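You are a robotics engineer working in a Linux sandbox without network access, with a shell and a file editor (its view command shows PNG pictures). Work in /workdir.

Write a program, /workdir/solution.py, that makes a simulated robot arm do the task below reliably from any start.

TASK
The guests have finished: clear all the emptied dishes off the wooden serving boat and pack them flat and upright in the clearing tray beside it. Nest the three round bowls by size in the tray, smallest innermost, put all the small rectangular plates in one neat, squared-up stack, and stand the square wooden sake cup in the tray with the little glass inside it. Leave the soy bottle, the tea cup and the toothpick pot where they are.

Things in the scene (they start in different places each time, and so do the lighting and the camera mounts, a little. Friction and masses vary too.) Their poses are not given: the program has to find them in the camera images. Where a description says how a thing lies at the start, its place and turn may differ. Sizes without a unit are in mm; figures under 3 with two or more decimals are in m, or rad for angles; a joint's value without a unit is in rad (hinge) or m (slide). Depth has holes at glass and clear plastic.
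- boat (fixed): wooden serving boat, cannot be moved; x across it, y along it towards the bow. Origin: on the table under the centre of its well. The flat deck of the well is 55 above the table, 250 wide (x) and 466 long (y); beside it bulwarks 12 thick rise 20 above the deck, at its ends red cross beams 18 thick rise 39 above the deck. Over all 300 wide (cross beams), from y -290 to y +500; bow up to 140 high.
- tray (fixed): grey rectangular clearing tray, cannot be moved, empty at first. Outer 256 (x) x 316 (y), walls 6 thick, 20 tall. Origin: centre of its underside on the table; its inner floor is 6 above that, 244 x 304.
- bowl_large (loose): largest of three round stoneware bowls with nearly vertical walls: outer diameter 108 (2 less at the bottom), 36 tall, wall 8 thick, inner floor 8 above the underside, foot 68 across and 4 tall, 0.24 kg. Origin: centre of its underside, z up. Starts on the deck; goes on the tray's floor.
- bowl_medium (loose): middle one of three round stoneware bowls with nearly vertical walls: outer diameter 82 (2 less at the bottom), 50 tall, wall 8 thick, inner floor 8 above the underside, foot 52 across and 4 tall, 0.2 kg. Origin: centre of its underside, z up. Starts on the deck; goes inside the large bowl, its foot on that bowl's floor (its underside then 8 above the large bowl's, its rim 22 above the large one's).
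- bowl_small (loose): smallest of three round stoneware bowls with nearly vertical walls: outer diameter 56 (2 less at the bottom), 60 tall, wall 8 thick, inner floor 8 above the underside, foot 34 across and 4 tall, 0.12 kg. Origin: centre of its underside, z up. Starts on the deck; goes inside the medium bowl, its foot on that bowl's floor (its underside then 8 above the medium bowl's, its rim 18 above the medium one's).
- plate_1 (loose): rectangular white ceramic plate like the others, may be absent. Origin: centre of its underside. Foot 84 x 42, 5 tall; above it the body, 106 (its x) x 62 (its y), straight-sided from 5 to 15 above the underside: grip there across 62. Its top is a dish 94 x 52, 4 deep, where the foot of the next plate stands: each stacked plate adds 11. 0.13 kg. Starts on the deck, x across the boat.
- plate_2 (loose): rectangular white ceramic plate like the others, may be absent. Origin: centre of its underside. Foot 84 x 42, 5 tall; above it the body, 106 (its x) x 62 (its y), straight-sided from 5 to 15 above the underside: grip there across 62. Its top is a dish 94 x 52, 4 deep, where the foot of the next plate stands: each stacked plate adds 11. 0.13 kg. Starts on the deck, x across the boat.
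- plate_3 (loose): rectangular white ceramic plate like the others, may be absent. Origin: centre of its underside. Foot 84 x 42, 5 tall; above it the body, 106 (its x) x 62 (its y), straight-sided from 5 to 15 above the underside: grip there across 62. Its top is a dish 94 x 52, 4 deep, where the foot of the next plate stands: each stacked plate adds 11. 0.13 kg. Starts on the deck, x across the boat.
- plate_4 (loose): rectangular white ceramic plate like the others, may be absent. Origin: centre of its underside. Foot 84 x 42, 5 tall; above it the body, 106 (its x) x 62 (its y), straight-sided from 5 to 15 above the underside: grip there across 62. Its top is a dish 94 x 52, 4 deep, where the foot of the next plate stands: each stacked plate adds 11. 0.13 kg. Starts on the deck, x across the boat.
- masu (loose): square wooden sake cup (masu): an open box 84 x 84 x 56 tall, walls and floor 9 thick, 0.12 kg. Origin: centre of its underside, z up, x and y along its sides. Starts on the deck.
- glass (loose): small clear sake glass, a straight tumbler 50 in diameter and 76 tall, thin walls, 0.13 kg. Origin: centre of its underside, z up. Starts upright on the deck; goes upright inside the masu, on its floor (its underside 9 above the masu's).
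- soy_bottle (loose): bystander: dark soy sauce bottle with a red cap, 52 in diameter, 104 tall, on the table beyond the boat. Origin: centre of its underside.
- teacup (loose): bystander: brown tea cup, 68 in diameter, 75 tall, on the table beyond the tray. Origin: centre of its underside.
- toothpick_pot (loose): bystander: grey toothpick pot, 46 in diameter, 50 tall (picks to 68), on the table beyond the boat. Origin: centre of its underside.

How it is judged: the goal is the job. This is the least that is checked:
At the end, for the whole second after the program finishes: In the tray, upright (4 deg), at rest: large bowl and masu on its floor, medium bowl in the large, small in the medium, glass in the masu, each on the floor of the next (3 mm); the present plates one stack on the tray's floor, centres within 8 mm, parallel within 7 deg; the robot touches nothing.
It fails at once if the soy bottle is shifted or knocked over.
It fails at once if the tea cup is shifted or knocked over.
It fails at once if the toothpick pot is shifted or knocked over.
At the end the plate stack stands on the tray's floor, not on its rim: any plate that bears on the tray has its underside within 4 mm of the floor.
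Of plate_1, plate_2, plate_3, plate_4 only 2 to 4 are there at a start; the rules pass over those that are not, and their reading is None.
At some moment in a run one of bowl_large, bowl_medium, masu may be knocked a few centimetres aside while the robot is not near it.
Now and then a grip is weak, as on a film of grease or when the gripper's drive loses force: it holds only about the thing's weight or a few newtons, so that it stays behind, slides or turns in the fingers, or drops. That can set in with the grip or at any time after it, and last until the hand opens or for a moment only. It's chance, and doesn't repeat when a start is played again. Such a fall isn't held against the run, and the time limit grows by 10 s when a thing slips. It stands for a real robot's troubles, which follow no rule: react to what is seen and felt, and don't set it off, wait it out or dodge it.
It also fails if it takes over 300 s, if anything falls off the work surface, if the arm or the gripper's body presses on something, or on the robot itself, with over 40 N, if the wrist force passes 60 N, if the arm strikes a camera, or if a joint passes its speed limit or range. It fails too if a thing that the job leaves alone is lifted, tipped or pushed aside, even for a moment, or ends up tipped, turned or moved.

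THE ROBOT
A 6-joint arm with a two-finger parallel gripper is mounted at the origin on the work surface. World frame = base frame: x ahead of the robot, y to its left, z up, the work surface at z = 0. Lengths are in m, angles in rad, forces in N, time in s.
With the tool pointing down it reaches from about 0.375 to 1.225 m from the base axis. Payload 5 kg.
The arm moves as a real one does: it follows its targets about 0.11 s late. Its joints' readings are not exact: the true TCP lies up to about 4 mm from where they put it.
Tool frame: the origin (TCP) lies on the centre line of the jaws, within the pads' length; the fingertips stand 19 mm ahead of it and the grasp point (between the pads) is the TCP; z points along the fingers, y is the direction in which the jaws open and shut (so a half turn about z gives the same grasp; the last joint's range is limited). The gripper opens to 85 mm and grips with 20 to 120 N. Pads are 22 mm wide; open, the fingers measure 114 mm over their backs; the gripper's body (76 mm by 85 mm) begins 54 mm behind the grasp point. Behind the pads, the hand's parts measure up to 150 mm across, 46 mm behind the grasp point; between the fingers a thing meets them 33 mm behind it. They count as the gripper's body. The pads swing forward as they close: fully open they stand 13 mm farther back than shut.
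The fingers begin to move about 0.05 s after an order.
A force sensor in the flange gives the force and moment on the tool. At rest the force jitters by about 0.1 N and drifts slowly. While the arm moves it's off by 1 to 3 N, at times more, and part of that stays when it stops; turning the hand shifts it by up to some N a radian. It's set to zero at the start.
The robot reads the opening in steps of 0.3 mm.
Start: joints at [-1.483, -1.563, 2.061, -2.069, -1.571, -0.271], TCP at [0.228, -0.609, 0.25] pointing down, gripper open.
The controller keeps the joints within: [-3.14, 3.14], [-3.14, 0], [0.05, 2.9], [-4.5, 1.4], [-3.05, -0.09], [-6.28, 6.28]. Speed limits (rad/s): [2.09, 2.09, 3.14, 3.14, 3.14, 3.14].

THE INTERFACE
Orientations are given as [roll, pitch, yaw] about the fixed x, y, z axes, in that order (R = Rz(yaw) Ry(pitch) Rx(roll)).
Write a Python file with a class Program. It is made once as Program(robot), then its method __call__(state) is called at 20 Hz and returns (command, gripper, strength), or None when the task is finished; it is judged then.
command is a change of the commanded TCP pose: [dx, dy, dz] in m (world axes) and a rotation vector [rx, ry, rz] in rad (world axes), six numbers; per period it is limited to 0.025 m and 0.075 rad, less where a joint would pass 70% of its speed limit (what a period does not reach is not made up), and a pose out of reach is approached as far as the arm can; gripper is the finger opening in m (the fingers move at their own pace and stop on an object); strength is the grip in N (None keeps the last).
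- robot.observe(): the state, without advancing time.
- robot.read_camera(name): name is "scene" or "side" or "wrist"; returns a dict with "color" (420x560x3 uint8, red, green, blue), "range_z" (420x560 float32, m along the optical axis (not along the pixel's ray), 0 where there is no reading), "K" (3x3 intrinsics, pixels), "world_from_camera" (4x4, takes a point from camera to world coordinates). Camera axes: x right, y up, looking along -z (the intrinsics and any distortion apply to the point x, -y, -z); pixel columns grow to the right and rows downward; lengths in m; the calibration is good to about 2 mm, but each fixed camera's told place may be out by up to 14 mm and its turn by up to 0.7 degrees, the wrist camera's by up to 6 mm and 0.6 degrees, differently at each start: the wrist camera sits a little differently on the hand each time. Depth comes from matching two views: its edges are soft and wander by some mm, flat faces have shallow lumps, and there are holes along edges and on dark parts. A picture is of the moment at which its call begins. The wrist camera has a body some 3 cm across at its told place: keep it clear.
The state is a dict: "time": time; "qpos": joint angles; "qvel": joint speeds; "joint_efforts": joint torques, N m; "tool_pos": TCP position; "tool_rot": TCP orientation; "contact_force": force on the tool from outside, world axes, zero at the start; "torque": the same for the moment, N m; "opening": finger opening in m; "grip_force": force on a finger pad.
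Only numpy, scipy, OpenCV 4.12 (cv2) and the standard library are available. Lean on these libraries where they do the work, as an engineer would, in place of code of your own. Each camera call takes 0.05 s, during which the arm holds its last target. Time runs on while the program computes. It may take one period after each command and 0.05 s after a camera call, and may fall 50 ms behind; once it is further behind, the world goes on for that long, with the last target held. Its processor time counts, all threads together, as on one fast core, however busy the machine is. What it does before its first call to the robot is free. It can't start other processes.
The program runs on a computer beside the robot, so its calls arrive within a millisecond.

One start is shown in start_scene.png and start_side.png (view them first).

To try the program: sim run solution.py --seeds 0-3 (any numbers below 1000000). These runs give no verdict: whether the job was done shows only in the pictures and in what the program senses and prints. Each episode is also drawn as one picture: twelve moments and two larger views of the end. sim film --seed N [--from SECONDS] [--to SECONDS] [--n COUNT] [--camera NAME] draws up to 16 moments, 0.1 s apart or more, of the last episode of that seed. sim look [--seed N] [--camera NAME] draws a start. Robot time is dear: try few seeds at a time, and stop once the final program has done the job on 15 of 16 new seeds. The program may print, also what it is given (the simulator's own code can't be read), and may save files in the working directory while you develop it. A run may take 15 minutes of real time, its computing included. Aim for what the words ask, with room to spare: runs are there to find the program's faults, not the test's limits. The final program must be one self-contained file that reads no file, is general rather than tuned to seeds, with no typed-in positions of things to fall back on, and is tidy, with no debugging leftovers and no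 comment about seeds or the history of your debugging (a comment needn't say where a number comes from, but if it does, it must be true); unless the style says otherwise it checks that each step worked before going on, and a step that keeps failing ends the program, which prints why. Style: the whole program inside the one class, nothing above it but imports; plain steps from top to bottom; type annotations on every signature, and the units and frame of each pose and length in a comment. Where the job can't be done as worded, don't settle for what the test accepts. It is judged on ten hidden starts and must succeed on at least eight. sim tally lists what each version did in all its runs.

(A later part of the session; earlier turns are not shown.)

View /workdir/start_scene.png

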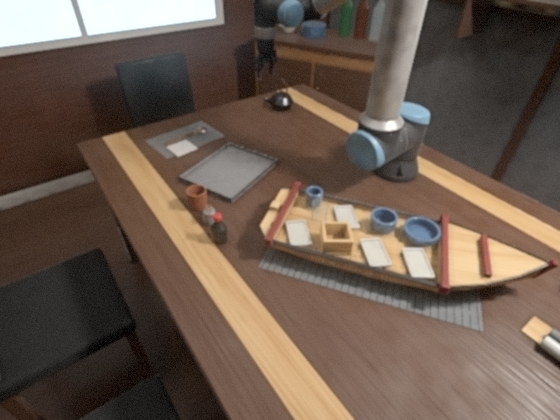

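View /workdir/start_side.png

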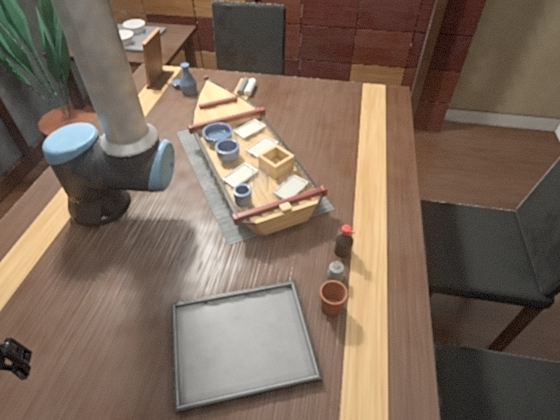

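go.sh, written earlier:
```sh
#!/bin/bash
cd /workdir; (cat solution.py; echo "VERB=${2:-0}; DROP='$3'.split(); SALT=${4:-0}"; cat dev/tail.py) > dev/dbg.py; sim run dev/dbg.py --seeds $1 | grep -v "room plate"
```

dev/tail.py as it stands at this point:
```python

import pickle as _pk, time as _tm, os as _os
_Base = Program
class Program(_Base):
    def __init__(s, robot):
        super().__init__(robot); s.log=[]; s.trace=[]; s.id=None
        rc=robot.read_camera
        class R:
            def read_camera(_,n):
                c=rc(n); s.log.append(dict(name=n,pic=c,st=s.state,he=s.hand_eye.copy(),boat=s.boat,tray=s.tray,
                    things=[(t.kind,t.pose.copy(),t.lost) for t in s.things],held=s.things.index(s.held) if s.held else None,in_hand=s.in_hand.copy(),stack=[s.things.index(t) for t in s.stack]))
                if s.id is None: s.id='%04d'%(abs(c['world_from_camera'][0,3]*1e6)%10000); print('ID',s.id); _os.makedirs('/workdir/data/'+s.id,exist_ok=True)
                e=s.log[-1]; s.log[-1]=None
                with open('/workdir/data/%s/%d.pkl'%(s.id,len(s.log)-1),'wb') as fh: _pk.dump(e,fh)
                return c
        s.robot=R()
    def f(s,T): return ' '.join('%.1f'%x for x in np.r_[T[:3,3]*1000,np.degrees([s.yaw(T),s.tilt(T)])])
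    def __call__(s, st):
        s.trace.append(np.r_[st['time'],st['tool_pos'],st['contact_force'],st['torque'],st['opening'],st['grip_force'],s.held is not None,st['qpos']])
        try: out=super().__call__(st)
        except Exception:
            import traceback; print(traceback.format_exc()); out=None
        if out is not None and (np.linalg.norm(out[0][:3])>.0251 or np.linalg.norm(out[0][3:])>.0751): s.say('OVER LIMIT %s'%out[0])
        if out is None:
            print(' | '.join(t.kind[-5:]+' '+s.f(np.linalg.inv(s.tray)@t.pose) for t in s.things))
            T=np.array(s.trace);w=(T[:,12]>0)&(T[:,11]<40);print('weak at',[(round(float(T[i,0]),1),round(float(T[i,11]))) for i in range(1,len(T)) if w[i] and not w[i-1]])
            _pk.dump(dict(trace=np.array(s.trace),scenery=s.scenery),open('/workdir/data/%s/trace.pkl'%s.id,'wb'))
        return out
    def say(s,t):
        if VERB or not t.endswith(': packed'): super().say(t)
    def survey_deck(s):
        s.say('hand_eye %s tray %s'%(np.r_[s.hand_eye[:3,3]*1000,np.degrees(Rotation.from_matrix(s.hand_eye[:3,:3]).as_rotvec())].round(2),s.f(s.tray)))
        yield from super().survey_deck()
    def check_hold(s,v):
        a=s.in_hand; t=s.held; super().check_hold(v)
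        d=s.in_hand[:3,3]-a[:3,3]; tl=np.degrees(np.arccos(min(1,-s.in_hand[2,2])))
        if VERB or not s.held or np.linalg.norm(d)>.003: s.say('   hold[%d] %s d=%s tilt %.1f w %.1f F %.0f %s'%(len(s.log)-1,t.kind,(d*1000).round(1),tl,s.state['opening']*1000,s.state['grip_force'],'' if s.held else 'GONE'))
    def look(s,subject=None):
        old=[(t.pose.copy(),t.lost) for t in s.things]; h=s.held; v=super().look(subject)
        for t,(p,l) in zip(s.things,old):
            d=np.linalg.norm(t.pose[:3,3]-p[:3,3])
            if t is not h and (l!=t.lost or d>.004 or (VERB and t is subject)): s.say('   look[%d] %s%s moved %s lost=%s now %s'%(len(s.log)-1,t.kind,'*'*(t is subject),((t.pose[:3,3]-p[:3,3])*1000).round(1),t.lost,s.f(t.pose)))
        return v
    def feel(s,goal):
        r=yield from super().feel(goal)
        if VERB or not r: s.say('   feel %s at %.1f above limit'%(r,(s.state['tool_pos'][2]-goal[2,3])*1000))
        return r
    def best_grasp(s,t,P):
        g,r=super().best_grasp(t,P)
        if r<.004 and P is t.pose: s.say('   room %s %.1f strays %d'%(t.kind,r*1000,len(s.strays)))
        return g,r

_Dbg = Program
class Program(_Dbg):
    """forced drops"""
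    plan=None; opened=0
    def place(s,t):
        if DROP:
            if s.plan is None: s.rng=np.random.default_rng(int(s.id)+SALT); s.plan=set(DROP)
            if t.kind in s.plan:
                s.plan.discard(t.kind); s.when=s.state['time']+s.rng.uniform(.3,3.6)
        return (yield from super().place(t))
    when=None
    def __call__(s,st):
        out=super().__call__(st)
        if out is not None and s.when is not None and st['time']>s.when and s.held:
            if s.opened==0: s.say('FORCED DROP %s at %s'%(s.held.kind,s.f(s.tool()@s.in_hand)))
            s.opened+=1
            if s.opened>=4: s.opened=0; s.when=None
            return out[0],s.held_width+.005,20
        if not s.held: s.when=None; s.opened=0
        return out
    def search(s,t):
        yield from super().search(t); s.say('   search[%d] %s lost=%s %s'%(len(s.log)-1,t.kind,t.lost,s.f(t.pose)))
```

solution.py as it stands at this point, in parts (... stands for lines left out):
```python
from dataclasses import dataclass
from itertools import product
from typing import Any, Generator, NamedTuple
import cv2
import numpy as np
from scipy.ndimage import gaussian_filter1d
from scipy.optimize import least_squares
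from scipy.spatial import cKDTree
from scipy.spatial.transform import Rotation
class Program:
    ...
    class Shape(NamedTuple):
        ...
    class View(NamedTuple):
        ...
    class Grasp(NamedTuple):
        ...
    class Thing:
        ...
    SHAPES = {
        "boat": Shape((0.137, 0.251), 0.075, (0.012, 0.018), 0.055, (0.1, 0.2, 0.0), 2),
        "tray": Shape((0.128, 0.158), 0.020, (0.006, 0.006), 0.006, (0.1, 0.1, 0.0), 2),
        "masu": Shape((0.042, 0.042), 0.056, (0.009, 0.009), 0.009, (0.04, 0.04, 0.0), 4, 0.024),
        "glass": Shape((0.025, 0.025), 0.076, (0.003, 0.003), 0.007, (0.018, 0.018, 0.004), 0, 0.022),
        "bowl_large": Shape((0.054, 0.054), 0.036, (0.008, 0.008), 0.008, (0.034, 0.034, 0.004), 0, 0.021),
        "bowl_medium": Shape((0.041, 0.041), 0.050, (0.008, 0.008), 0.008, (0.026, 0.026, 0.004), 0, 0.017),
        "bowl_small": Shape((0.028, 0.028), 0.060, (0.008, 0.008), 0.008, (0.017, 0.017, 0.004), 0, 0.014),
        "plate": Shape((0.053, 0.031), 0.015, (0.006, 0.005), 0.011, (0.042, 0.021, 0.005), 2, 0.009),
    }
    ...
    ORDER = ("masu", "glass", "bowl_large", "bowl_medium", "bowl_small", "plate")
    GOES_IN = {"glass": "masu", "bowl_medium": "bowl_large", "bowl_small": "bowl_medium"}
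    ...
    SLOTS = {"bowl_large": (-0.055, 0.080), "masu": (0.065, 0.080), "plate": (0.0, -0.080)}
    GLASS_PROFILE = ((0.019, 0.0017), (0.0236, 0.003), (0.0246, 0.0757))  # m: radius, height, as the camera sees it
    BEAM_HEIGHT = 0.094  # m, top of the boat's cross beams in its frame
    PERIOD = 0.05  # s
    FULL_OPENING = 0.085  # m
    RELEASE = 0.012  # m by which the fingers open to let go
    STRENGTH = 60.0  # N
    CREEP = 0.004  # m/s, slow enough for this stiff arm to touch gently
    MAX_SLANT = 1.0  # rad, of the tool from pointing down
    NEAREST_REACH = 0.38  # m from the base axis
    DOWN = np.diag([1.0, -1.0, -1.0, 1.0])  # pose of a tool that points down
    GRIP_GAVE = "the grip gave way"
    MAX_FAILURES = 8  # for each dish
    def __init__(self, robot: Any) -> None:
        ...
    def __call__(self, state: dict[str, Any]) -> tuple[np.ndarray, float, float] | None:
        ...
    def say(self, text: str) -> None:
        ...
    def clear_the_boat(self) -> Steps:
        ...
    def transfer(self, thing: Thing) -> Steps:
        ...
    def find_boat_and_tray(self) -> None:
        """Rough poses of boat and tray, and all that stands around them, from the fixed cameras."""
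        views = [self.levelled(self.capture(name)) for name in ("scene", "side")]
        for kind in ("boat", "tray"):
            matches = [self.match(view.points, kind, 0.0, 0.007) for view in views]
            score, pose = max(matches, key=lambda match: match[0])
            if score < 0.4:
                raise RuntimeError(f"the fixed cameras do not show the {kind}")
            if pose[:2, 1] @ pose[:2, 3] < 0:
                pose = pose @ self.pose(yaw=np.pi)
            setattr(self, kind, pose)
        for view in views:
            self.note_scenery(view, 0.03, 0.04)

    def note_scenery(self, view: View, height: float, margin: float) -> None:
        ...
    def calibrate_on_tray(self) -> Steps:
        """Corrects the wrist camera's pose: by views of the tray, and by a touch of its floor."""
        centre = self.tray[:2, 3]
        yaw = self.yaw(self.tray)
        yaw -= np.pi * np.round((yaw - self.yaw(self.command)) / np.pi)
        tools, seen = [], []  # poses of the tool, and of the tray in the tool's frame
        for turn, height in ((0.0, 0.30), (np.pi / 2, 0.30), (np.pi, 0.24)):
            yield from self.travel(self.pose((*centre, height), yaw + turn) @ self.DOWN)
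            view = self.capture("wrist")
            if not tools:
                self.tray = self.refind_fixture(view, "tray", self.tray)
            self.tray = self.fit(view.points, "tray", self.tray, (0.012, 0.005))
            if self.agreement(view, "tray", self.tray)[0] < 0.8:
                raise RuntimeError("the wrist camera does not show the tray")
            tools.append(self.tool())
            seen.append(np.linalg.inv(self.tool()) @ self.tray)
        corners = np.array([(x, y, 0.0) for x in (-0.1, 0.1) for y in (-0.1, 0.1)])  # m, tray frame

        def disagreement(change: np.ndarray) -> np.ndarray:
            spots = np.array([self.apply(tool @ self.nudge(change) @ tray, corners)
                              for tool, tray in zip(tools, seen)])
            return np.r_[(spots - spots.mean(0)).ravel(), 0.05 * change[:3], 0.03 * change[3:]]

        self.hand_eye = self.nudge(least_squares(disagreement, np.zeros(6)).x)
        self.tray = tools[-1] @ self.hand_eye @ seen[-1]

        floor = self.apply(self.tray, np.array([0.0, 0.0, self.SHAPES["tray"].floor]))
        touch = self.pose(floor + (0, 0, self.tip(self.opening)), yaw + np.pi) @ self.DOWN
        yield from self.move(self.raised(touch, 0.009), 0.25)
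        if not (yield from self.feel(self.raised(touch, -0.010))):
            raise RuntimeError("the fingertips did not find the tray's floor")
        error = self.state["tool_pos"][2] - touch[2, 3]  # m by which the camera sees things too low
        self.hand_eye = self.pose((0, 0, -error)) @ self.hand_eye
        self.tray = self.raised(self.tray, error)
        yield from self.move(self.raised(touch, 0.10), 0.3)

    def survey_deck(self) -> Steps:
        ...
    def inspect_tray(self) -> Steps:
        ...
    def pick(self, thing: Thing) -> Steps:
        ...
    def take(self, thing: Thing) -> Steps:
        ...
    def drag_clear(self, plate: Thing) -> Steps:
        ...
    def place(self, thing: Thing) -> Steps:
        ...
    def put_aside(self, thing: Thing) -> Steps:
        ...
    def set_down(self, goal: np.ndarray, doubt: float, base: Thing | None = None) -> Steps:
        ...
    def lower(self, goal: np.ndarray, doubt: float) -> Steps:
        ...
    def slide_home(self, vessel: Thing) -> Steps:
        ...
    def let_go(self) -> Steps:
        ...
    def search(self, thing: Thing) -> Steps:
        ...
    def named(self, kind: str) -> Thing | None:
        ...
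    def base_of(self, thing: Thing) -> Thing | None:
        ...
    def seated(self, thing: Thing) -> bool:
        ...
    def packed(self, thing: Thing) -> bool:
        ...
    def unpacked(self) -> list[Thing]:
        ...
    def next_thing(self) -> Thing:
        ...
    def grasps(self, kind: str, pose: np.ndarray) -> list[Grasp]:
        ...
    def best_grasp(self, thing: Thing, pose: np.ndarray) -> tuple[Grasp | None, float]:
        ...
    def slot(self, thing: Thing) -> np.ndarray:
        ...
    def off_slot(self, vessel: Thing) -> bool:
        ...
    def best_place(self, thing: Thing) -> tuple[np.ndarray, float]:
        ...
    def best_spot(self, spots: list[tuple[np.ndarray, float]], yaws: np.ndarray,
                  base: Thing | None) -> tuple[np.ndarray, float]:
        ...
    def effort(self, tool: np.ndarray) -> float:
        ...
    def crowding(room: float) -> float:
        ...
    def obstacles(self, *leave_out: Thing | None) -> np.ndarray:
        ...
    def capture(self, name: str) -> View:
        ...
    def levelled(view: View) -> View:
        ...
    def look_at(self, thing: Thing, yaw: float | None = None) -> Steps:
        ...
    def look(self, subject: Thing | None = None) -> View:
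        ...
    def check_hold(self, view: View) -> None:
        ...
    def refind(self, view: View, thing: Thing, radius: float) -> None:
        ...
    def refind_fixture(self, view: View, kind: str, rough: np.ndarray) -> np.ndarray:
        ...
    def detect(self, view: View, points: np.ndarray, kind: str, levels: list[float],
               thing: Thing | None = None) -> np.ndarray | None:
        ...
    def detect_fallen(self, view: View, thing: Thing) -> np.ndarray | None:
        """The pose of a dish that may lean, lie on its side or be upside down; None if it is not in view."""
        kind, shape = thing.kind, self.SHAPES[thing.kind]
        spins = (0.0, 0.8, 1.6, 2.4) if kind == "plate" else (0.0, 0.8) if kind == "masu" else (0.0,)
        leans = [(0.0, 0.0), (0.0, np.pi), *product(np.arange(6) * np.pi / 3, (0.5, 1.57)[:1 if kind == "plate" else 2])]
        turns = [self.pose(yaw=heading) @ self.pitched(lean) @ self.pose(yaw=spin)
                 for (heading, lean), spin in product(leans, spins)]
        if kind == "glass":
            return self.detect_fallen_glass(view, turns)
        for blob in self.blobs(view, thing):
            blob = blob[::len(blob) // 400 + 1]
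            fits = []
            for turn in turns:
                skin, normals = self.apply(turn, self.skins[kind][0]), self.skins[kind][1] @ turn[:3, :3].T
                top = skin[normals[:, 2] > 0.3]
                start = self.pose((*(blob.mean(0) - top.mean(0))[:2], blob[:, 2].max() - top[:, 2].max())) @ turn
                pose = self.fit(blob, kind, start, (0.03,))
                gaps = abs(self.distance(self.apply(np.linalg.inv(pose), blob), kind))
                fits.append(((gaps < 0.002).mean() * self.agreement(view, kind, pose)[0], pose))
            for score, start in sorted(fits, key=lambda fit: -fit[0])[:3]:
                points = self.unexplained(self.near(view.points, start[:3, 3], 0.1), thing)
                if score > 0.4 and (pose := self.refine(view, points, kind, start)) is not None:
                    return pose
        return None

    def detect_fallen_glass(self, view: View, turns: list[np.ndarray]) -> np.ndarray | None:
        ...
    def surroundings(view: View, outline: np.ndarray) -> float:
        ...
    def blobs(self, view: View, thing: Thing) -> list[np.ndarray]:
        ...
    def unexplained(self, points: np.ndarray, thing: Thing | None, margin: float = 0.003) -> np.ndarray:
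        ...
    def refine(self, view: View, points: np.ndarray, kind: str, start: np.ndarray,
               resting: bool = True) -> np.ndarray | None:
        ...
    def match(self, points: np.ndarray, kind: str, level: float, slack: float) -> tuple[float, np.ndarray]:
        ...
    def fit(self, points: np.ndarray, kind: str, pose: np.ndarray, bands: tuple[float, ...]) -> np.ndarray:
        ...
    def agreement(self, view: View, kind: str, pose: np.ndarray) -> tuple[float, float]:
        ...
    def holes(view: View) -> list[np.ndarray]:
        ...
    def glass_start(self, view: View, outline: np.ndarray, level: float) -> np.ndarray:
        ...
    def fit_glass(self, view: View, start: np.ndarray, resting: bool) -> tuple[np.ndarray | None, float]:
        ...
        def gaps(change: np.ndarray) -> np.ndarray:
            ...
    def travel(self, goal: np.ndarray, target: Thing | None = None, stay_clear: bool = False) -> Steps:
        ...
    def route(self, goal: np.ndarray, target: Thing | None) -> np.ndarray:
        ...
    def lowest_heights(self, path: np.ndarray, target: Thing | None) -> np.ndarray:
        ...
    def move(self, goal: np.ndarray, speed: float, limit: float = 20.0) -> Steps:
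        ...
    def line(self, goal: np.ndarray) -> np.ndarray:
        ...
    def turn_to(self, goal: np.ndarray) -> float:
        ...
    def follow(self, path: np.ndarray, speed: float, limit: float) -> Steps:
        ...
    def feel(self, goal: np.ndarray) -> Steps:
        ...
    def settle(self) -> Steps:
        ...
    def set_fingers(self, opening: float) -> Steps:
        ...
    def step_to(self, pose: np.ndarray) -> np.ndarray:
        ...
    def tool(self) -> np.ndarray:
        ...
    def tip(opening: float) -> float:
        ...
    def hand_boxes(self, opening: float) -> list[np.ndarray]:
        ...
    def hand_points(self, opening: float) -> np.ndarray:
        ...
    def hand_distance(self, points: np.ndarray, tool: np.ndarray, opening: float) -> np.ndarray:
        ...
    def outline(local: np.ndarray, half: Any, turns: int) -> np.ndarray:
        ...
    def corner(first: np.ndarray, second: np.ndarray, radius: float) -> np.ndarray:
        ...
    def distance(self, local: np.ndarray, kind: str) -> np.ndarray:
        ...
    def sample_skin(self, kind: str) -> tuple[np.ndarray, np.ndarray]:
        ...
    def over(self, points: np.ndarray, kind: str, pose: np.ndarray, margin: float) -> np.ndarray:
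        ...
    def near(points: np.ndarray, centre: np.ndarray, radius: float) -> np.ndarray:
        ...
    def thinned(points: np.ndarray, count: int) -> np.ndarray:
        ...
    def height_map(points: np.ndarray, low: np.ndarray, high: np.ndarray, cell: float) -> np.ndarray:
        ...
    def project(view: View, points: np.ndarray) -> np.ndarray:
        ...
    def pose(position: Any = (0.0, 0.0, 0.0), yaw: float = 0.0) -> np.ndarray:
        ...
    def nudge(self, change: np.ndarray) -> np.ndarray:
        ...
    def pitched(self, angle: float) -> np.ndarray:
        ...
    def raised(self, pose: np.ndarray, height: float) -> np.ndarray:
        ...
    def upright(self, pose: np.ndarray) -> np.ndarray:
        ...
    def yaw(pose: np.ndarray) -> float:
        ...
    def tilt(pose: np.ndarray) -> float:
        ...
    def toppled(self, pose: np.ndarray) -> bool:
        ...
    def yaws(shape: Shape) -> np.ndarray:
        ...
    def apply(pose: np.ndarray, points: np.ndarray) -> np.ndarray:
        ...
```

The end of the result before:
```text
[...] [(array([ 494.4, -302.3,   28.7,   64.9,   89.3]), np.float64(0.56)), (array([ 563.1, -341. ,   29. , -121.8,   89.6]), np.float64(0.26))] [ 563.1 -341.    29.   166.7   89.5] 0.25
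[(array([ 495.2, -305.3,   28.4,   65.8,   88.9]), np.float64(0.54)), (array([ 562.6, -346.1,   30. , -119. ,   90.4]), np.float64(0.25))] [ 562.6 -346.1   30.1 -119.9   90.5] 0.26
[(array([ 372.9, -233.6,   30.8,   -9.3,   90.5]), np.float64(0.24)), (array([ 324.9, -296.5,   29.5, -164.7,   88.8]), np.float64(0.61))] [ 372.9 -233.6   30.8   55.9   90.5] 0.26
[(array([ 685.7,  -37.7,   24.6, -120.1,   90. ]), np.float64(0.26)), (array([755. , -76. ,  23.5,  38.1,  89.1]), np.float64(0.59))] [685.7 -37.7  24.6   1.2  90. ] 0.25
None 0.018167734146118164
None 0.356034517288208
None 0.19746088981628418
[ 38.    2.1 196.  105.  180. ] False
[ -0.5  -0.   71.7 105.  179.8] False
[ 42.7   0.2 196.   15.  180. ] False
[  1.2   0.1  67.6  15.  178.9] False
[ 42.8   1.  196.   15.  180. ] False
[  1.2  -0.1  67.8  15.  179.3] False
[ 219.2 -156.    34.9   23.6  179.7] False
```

```bash
cd /workdir; python3 - <<'E'
exec(open('dev/lib.py').read())
load('7500',61);v=p.capture('wrist');t=p.named('bowl_small');B=p.blobs(v,t);print([(len(b),b.mean(0)) for b in B])
blob=max(B,key=len);blob=blob[::len(blob)//400+1];kind=t.kind
turn=p.pitched(np.pi)
skin, normals = p.apply(turn, p.skins[kind][0]), p.skins[kind][1] @ turn[:3, :3].T
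top = skin[normals[:, 2] > 0.3]
start = p.pose((*(blob.mean(0) - top.mean(0))[:2], blob[:, 2].max() - top[:, 2].max())) @ turn
for b in((.03,),(.03,.01),(.03,.01,.004)):
  pose=p.fit(blob,kind,start,b);print(f(start),f(pose),(abs(p.distance(p.apply(np.linalg.inv(pose),blob),kind))<.002).mean(),p.agreement(v,kind,pose))
n=np.linalg.norm(p.skins[kind][1],axis=1);print(n.min(),n.max())
E
```

```text
[(2076, array([ 0.561, -0.117,  0.053])), (1051, array([ 0.83 , -0.246,  0.052]))]
[ 561.3 -117.1   61.1  180.   180. ] [ 562.6 -112.2   60.   179.9  175.9] 0.7312138728323699 (np.float64(0.7708333333333334), np.float64(0.9320388349514563))
[ 561.3 -117.1   61.1  180.   180. ] [ 562.5 -112.3   60.   179.9  175.9] 0.7369942196531792 (np.float64(0.7708333333333334), np.float64(0.9320388349514563))
[ 561.3 -117.1   61.1  180.   180. ] [ 561.9 -113.6   60.2  179.9  176.5] 0.6878612716763006 (np.float64(0.7083333333333334), np.float64(0.9411764705882353))
0.9917872143260615 1.0085403750023338
```

```bash
cd /workdir; python3 - <<'E'
exec(open('dev/lib.py').read())
load('7500',61);v=p.capture('wrist');t=p.named('bowl_small');B=p.blobs(v,t);blob=max(B,key=len);kind=t.kind
T=p.pose((.565,-.110,.0603))@p.pitched(np.pi)
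ims=[]
for pose in(T,p.fit(blob,kind,T,(.01,.004))):
    print(f(pose),p.agreement(v,kind,pose));L=p.apply(np.linalg.inv(pose),blob)
    im=np.zeros((560,560,3),np.uint8);rr=np.hypot(L[:,0],L[:,1])
    g=np.mgrid[0:560,0:560].reshape(2,-1).T;d=p.distance(np.c_[g[:,1]/8000,g[:,0]*0,(540-g[:,0])/8000],kind).reshape(560,560);im[d<0]=(90,40,0)
    x=(rr*8000).astype(int);y=(540-L[:,2]*8000).astype(int);m=(x<560)&(y>=0)&(y<560);im[y[m],x[m]]=255;ims.append(im)
t.pose=T;ims.append(crop(overlay(v,[t],5),v,t,5,280))
cv2.imwrite('pics/b.png',np.hstack(ims))
E
```

View /workdir/pics/b.png

```text
[ 565.  -110.    60.3  180.   180. ] (np.float64(0.9797979797979798), np.float64(0.9801980198019802))
[ 567.  -109.9   60.2  180.   178.4] (np.float64(1.0), np.float64(0.9900990099009901))
```

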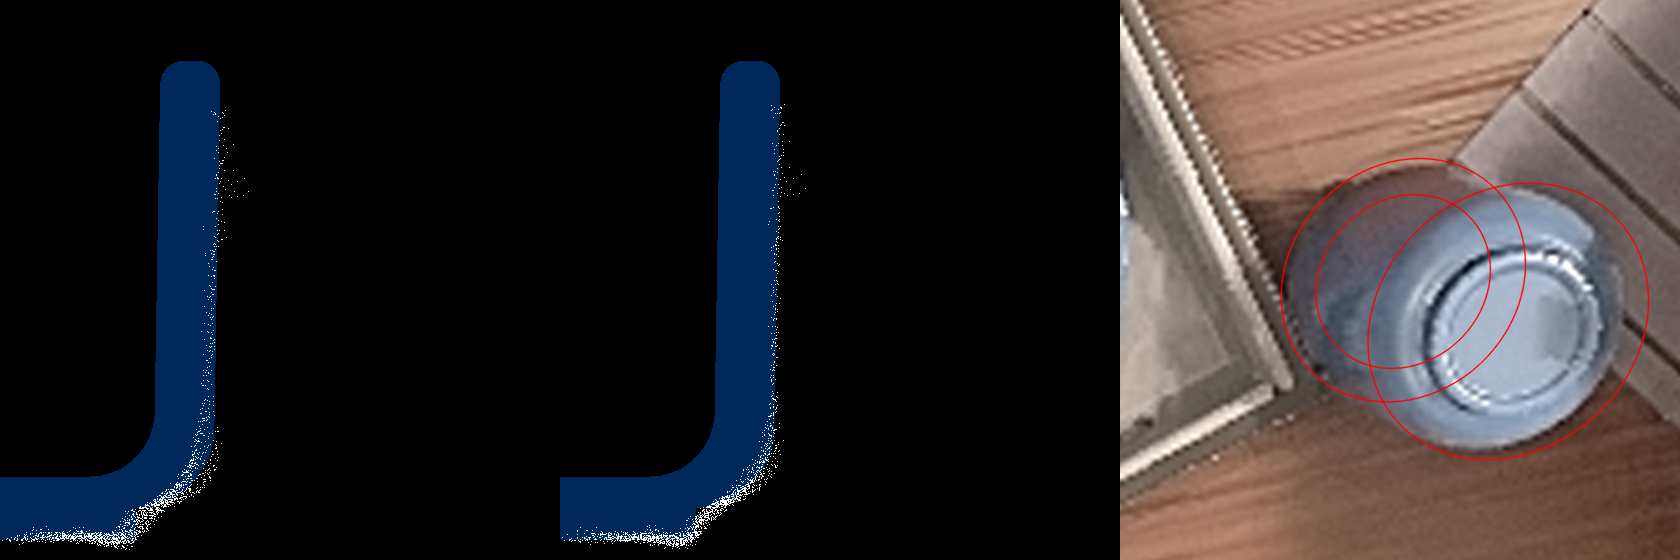

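```bash
cd /workdir; python3 - <<'E'
exec(open('dev/ed.py').read())
between('''                skin, normals = self.apply(turn''','''                pose = self.fit(blob''','''                skin = self.apply(turn, self.skins[kind][0])
                shift = (blob.min(0) + blob.max(0) - skin.min(0) - skin.max(0)) / 2
                start = self.pose((*shift[:2], blob[:, 2].max() - skin[:, 2].max())) @ turn
''')
rep('''            self.note_scenery(view, 0.03, 0.04)
''','''            self.note_scenery(view, 0.03, 0.05)
        # These cameras place things only roughly, so what they saw is made wider.
        self.scenery = self.thinned(np.vstack([self.scenery + (x, y, 0) for x, y in product((-0.007, 0.007), repeat=2)]), 1)
''')
rep('''            tools.append(self.tool())
''','''            self.note_scenery(view, 0.03, 0.05)
            tools.append(self.tool())
''')
save()
t=open('dev/tail.py').read()
t=t.replace("st['qpos']])","st['qpos'],st['tool_rot']])")
t=t.replace("            T=np.array(s.trace);w=","""            T=np.array(s.trace);sc=s.scenery[~s.over(s.scenery,'boat',s.boat,.06)&(s.scenery[:,0]>.6)&(s.scenery[:,1]<.35)];d=[]
            for row in T[300::3]:
                P=s.pose(row[1:4]);P[:3,:3]=Rotation.from_euler('xyz',row[-3:]).as_matrix();d.append(s.hand_distance(s.near(sc,row[1:4],.2),P,row[10]).min(initial=1))
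            print('bystander gap %.0f mm, min radius %.3f'%(1000*min(d),np.hypot(T[:,1],T[:,2]).min()),end='; ')
            w=""")
open('dev/tail.py','w').write(t)
E
python3 - <<'E'
exec(open('dev/lib.py').read())
for i in (61,62):
    load('7500',i);v=p.capture('wrist');t0=time.time();print(f(p.detect_fallen(v,p.named('bowl_small'))),time.time()-t0)
E
dev/go.sh 11-13 0 "glass bowl_medium bowl_small plate"
```

```text
None 0.35298705101013184
None 0.17986702919006348
seed 11: ran (145.36 s, 5.31 s of it while the program computed)
  peaks (forces smoothed over 0.04 s; joint_speed as a share of its limit): {'wrist_N': 14.68, 'joint_speed': 0.46}
  printed:
    ID 0444
      12.8 s  hand_eye [ 4.19 -1.94 -0.28  0.52  0.01  0.  ] tray 484.4 -391.8 -0.4 -61.3 0.4
      20.2 s  on the deck: masu, glass, bowl_large, bowl_medium, bowl_small, plate, plate, plate
      25.2 s     hold[10] masu d=[-2.   1.3  5.7] tilt 0.2 w 8.7 F 10 
      27.1 s     feel False at 0.3 above limit
      28.1 s  masu: the grip was too weak to carry it
      52.0 s  FORCED DROP glass at 569.0 -467.8 87.4 -0.7 0.0
      52.0 s     look[20] masu* moved [29.6  6.2  0. ] lost=False now 614.9 -404.1 5.6 27.7 0.4
      52.3 s  the grip gave way
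      52.3 s     hold[21] glass d=[0. 0. 0.] tilt 0.8 w 52.5 F 0 GONE
      53.4 s  glass: it slipped out above its place
      63.6 s  masu: slid back to its slot
      64.5 s     search[26] glass lost=False 469.5 -484.0 30.5 -154.0 90.2
      64.5 s  glass: found again
      80.2 s  glass: had toppled and was turned up
      86.8 s     hold[31] glass d=[ 2.6  0.3 -1.4] tilt 90.9 w 48.4 F 62 
      93.0 s  glass: had toppled and was turned up
     105.7 s  glass: had toppled and was turned up
     112.5 s     hold[37] glass d=[ 2.7  0.2 -1.8] tilt 90.9 w 48.7 F 44 
     118.5 s  glass: had toppled and was turned up
     131.3 s  glass: had toppled and was turned up
     137.9 s     hold[43] glass d=[ 2.7  0.2 -1.5] tilt 91.1 w 48.4 F 62 
     144.1 s  glass: had toppled and was turned up
     144.1 s  giving up: glass failed 8 times, last: had toppled and was turned up
    masu 63.4 76.8 6.0 88.3 0.1 | glass 21.8 -67.9 31.0 105.3 89.7 | large -414.9 258.8 51.4 61.3 0.5 | edium -566.8 215.8 51.5 61.3 0.4 | small -294.3 270.9 51.1 61.3 1.0 | plate -558.0 343.5 51.2 133.4 0.8 | plate -338.7 415.7 50.9 138.1 0.6 | plate -449.6 377.4 51.0 127.7 0.7
    bystander gap 71 mm, min radius 0.478; weak at [(24.9, 14), (52.2, 0)]
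seed 12: ran (209.57 s, 9.17 s of it while the program computed)
  peaks (forces smoothed over 0.04 s; joint_speed as a share of its limit): {'wrist_N': 23.41, 'joint_speed': 0.49}
  printed:
    ID 2210
      14.1 s  hand_eye [-2.71 -0.05  4.6  -0.27  0.   -0.  ] tray 489.5 -302.8 -0.5 -57.1 0.4
      19.5 s     look[6] glass moved [15.4 -1.3  0. ] lost=False now 651.2 112.7 54.7 0.0 0.0
      21.1 s  on the deck: masu, glass, bowl_large, bowl_medium, bowl_small, plate, plate
      43.7 s  FORCED DROP glass at 542.2 -345.8 87.7 3.5 0.0
      43.9 s     hold[17] glass d=[0. 0. 0.] tilt 0.7 w 53.6 F 0 GONE
      45.0 s  glass: dropped on the way
      45.8 s     search[18] glass lost=False 486.9 -378.2 31.1 18.3 90.9
      45.8 s  glass: found again
      60.1 s  glass: had toppled and was turned up
      76.0 s     look[28] bowl_large* moved [8.2 0.1 0.1] lost=False now 588.4 169.4 54.4 0.0 0.5
      79.5 s     hold[30] bowl_large d=[-1.6 -2.3  1.8] tilt 1.8 w 8.2 F 56 
      91.3 s     look[34] bowl_medium* moved [5.1 2.4 0.1] lost=False now 610.8 262.0 54.6 -0.0 0.5
      95.8 s  FORCED DROP bowl_medium at 591.3 147.2 117.4 0.6 1.3
      96.2 s  the grip gave way
      96.2 s     hold[37] bowl_medium d=[0. 0. 0.] tilt 1.6 w 0.0 F 0 GONE
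      97.4 s  bowl_medium: dropped on the way
     103.1 s     search[40] bowl_medium lost=False 588.6 106.7 84.6 81.2 54.5
     103.1 s  bowl_medium: found again
     110.8 s     hold[42] bowl_medium d=[0. 0. 0.] tilt 0.0 w 7.9 F 56 GONE
     112.0 s  bowl_medium: it stayed behind or slipped out on lifting
     113.7 s     search[43] bowl_medium lost=False 579.7 105.8 83.9 81.4 52.5
     113.7 s  bowl_medium: found again
     120.5 s     hold[45] bowl_medium d=[-0.1  1.9  6. ] tilt 1.3 w 6.3 F 62 
     135.4 s     feel False at 0.4 above limit
     136.4 s  bowl_small: the grip was too weak to carry it
     142.6 s  FORCED DROP bowl_small at 540.5 -144.8 81.7 2.7 0.0
     142.9 s  the grip gave way
     142.9 s     hold[55] bowl_small d=[0. 0. 0.] tilt 1.7 w 53.3 F 0 GONE
     144.2 s  bowl_small: dropped on the way
     145.1 s     search[56] bowl_small lost=False 570.5 32.2 27.2 -92.7 89.2
     145.1 s  bowl_small: found again
     153.0 s     hold[58] bowl_small d=[ 4.4 -0.9  6.1] tilt 39.4 w 54.7 F 64 
     155.7 s     hold[59] bowl_small d=[23.5 -0.   9.9] tilt 13.9 w 54.7 F 63 
     160.1 s  bowl_small: had toppled and was turned up
     181.0 s  FORCED DROP plate at 583.0 -85.1 105.6 15.5 0.2
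     181.5 s  the grip gave way
     181.5 s     hold[69] plate d=[0. 0. 0.] tilt 0.4 w 37.0 F 0 GONE
     183.3 s  plate: dropped on the way
     184.2 s     look[70] plate moved [ 12.8  34.6 -99.4] lost=False now 579.8 -89.2 4.2 165.0 29.0
     184.2 s     search[70] plate lost=False 579.8 -89.2 4.2 165.0 29.0
     184.2 s  plate: found again
     202.7 s     look[77] plate* moved [ -3.9 -11.9   6.3] lost=False now 575.9 -101.1 10.5 166.2 29.6
     202.7 s  plate: no room for the fingers
     203.8 s  plate: no room for the fingers
     204.8 s  plate: no room for the fingers
     205.8 s  plate: no room for the fingers
     206.8 s  plate: no room for the fingers
     207.8 s  plate: no room for the fingers
     207.8 s  giving up: plate failed 8 times, last: no room for the fingers
    masu 64.1 80.6 6.2 89.7 0.0 | glass 64.2 80.5 15.2 -60.3 0.4 | large -56.3 81.4 5.5 90.0 0.1 | edium -58.3 81.0 13.0 120.0 0.1 | small -59.8 81.5 21.1 -90.0 0.1 | plate -122.3 181.9 9.8 -136.7 30.1 | plate -0.9 -79.1 6.4 0.1 0.2
    bystander gap 50 mm, min radius 0.380; weak at [(43.8, 0), (95.9, 0), (133.7, 20), (142.7, 0), (181.1, 0)]
seed 13: ran (136.63 s, 5.48 s of it while the program computed)
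  peaks (forces smoothed over 0.04 s; joint_speed as a share of its limit): {'wrist_N': 14.61, 'joint_speed': 0.47}
  printed:
    ID 7500
      13.4 s  hand_eye [ 0.11 -3.44  2.21  0.29 -0.38 -0.  ] tray 466.9 -309.7 -0.5 -73.0 0.4
      21.2 s  on the deck: masu, glass, bowl_large, bowl_medium, bowl_small, plate, plate, plate, plate
      27.4 s     feel False at 0.4 above limit
      28.5 s  masu: the grip was too weak to carry it
      47.9 s     hold[19] glass d=[ 1.8  0.2 -2.9] tilt 0.9 w 48.4 F 62 
      49.3 s  FORCED DROP glass at 536.6 -136.5 118.8 1.0 0.6
      49.7 s  the grip gave way
      49.7 s     hold[20] glass d=[0. 0. 0.] tilt 0.9 w 25.0 F 0 GONE
      51.1 s  glass: dropped on the way
      51.9 s     search[21] glass lost=False 549.4 -300.9 57.2 -67.9 113.1
      51.9 s  glass: found again
      54.2 s     look[22] glass* moved [-3.  -6.5 -3.6] lost=False now 546.4 -307.4 53.6 -65.8 108.8
      59.4 s     hold[23] glass d=[ 5.4  0.4 20.9] tilt 74.1 w 47.6 F 62 
      67.1 s  glass: had toppled and was turned up
      68.5 s     look[25] glass* moved [ 69.9 -35.   -1.7] lost=False now 538.0 -273.2 29.3 59.2 89.6
      74.4 s     hold[27] glass d=[ 2.9  0.2 -3.5] tilt 91.2 w 48.4 F 62 
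      83.2 s  glass: had toppled and was turned up
      89.9 s     hold[30] glass d=[ 0.7 -0.7 -3. ] tilt 91.5 w 48.4 F 62 
      96.4 s  glass: had toppled and was turned up
     103.1 s     hold[33] glass d=[ 0.6 -0.5 -3.3] tilt 91.6 w 48.4 F 62 
     109.4 s  glass: had toppled and was turned up
     122.3 s  glass: had toppled and was turned up
     129.0 s     hold[39] glass d=[ 0.8 -0.5 -3. ] tilt 91.2 w 48.4 F 62 
     135.3 s  glass: had toppled and was turned up
     135.3 s  giving up: glass failed 8 times, last: had toppled and was turned up
    masu 65.4 80.6 6.8 90.4 0.0 | glass -68.2 22.0 31.0 -47.1 89.7 | large -344.4 324.5 50.5 73.0 0.4 | edium -622.4 78.3 51.3 73.0 0.4 | small -310.3 235.7 51.1 73.0 0.4 | plate -667.6 192.0 50.6 138.1 0.8 | plate -555.4 236.9 50.9 137.0 0.8 | plate -446.1 278.3 50.7 137.3 0.6 | plate -407.8 162.2 51.8 137.0 0.6
    bystander gap 1000 mm, min radius 0.439; weak at [(25.7, 29), (49.4, 0)]
seed 11 drawn, picture: /workdir/pics/film_25_11.png
seed 12 drawn, picture: /workdir/pics/film_25_12.png
seed 13 drawn, picture: /workdir/pics/film_25_13.png
3 run
```

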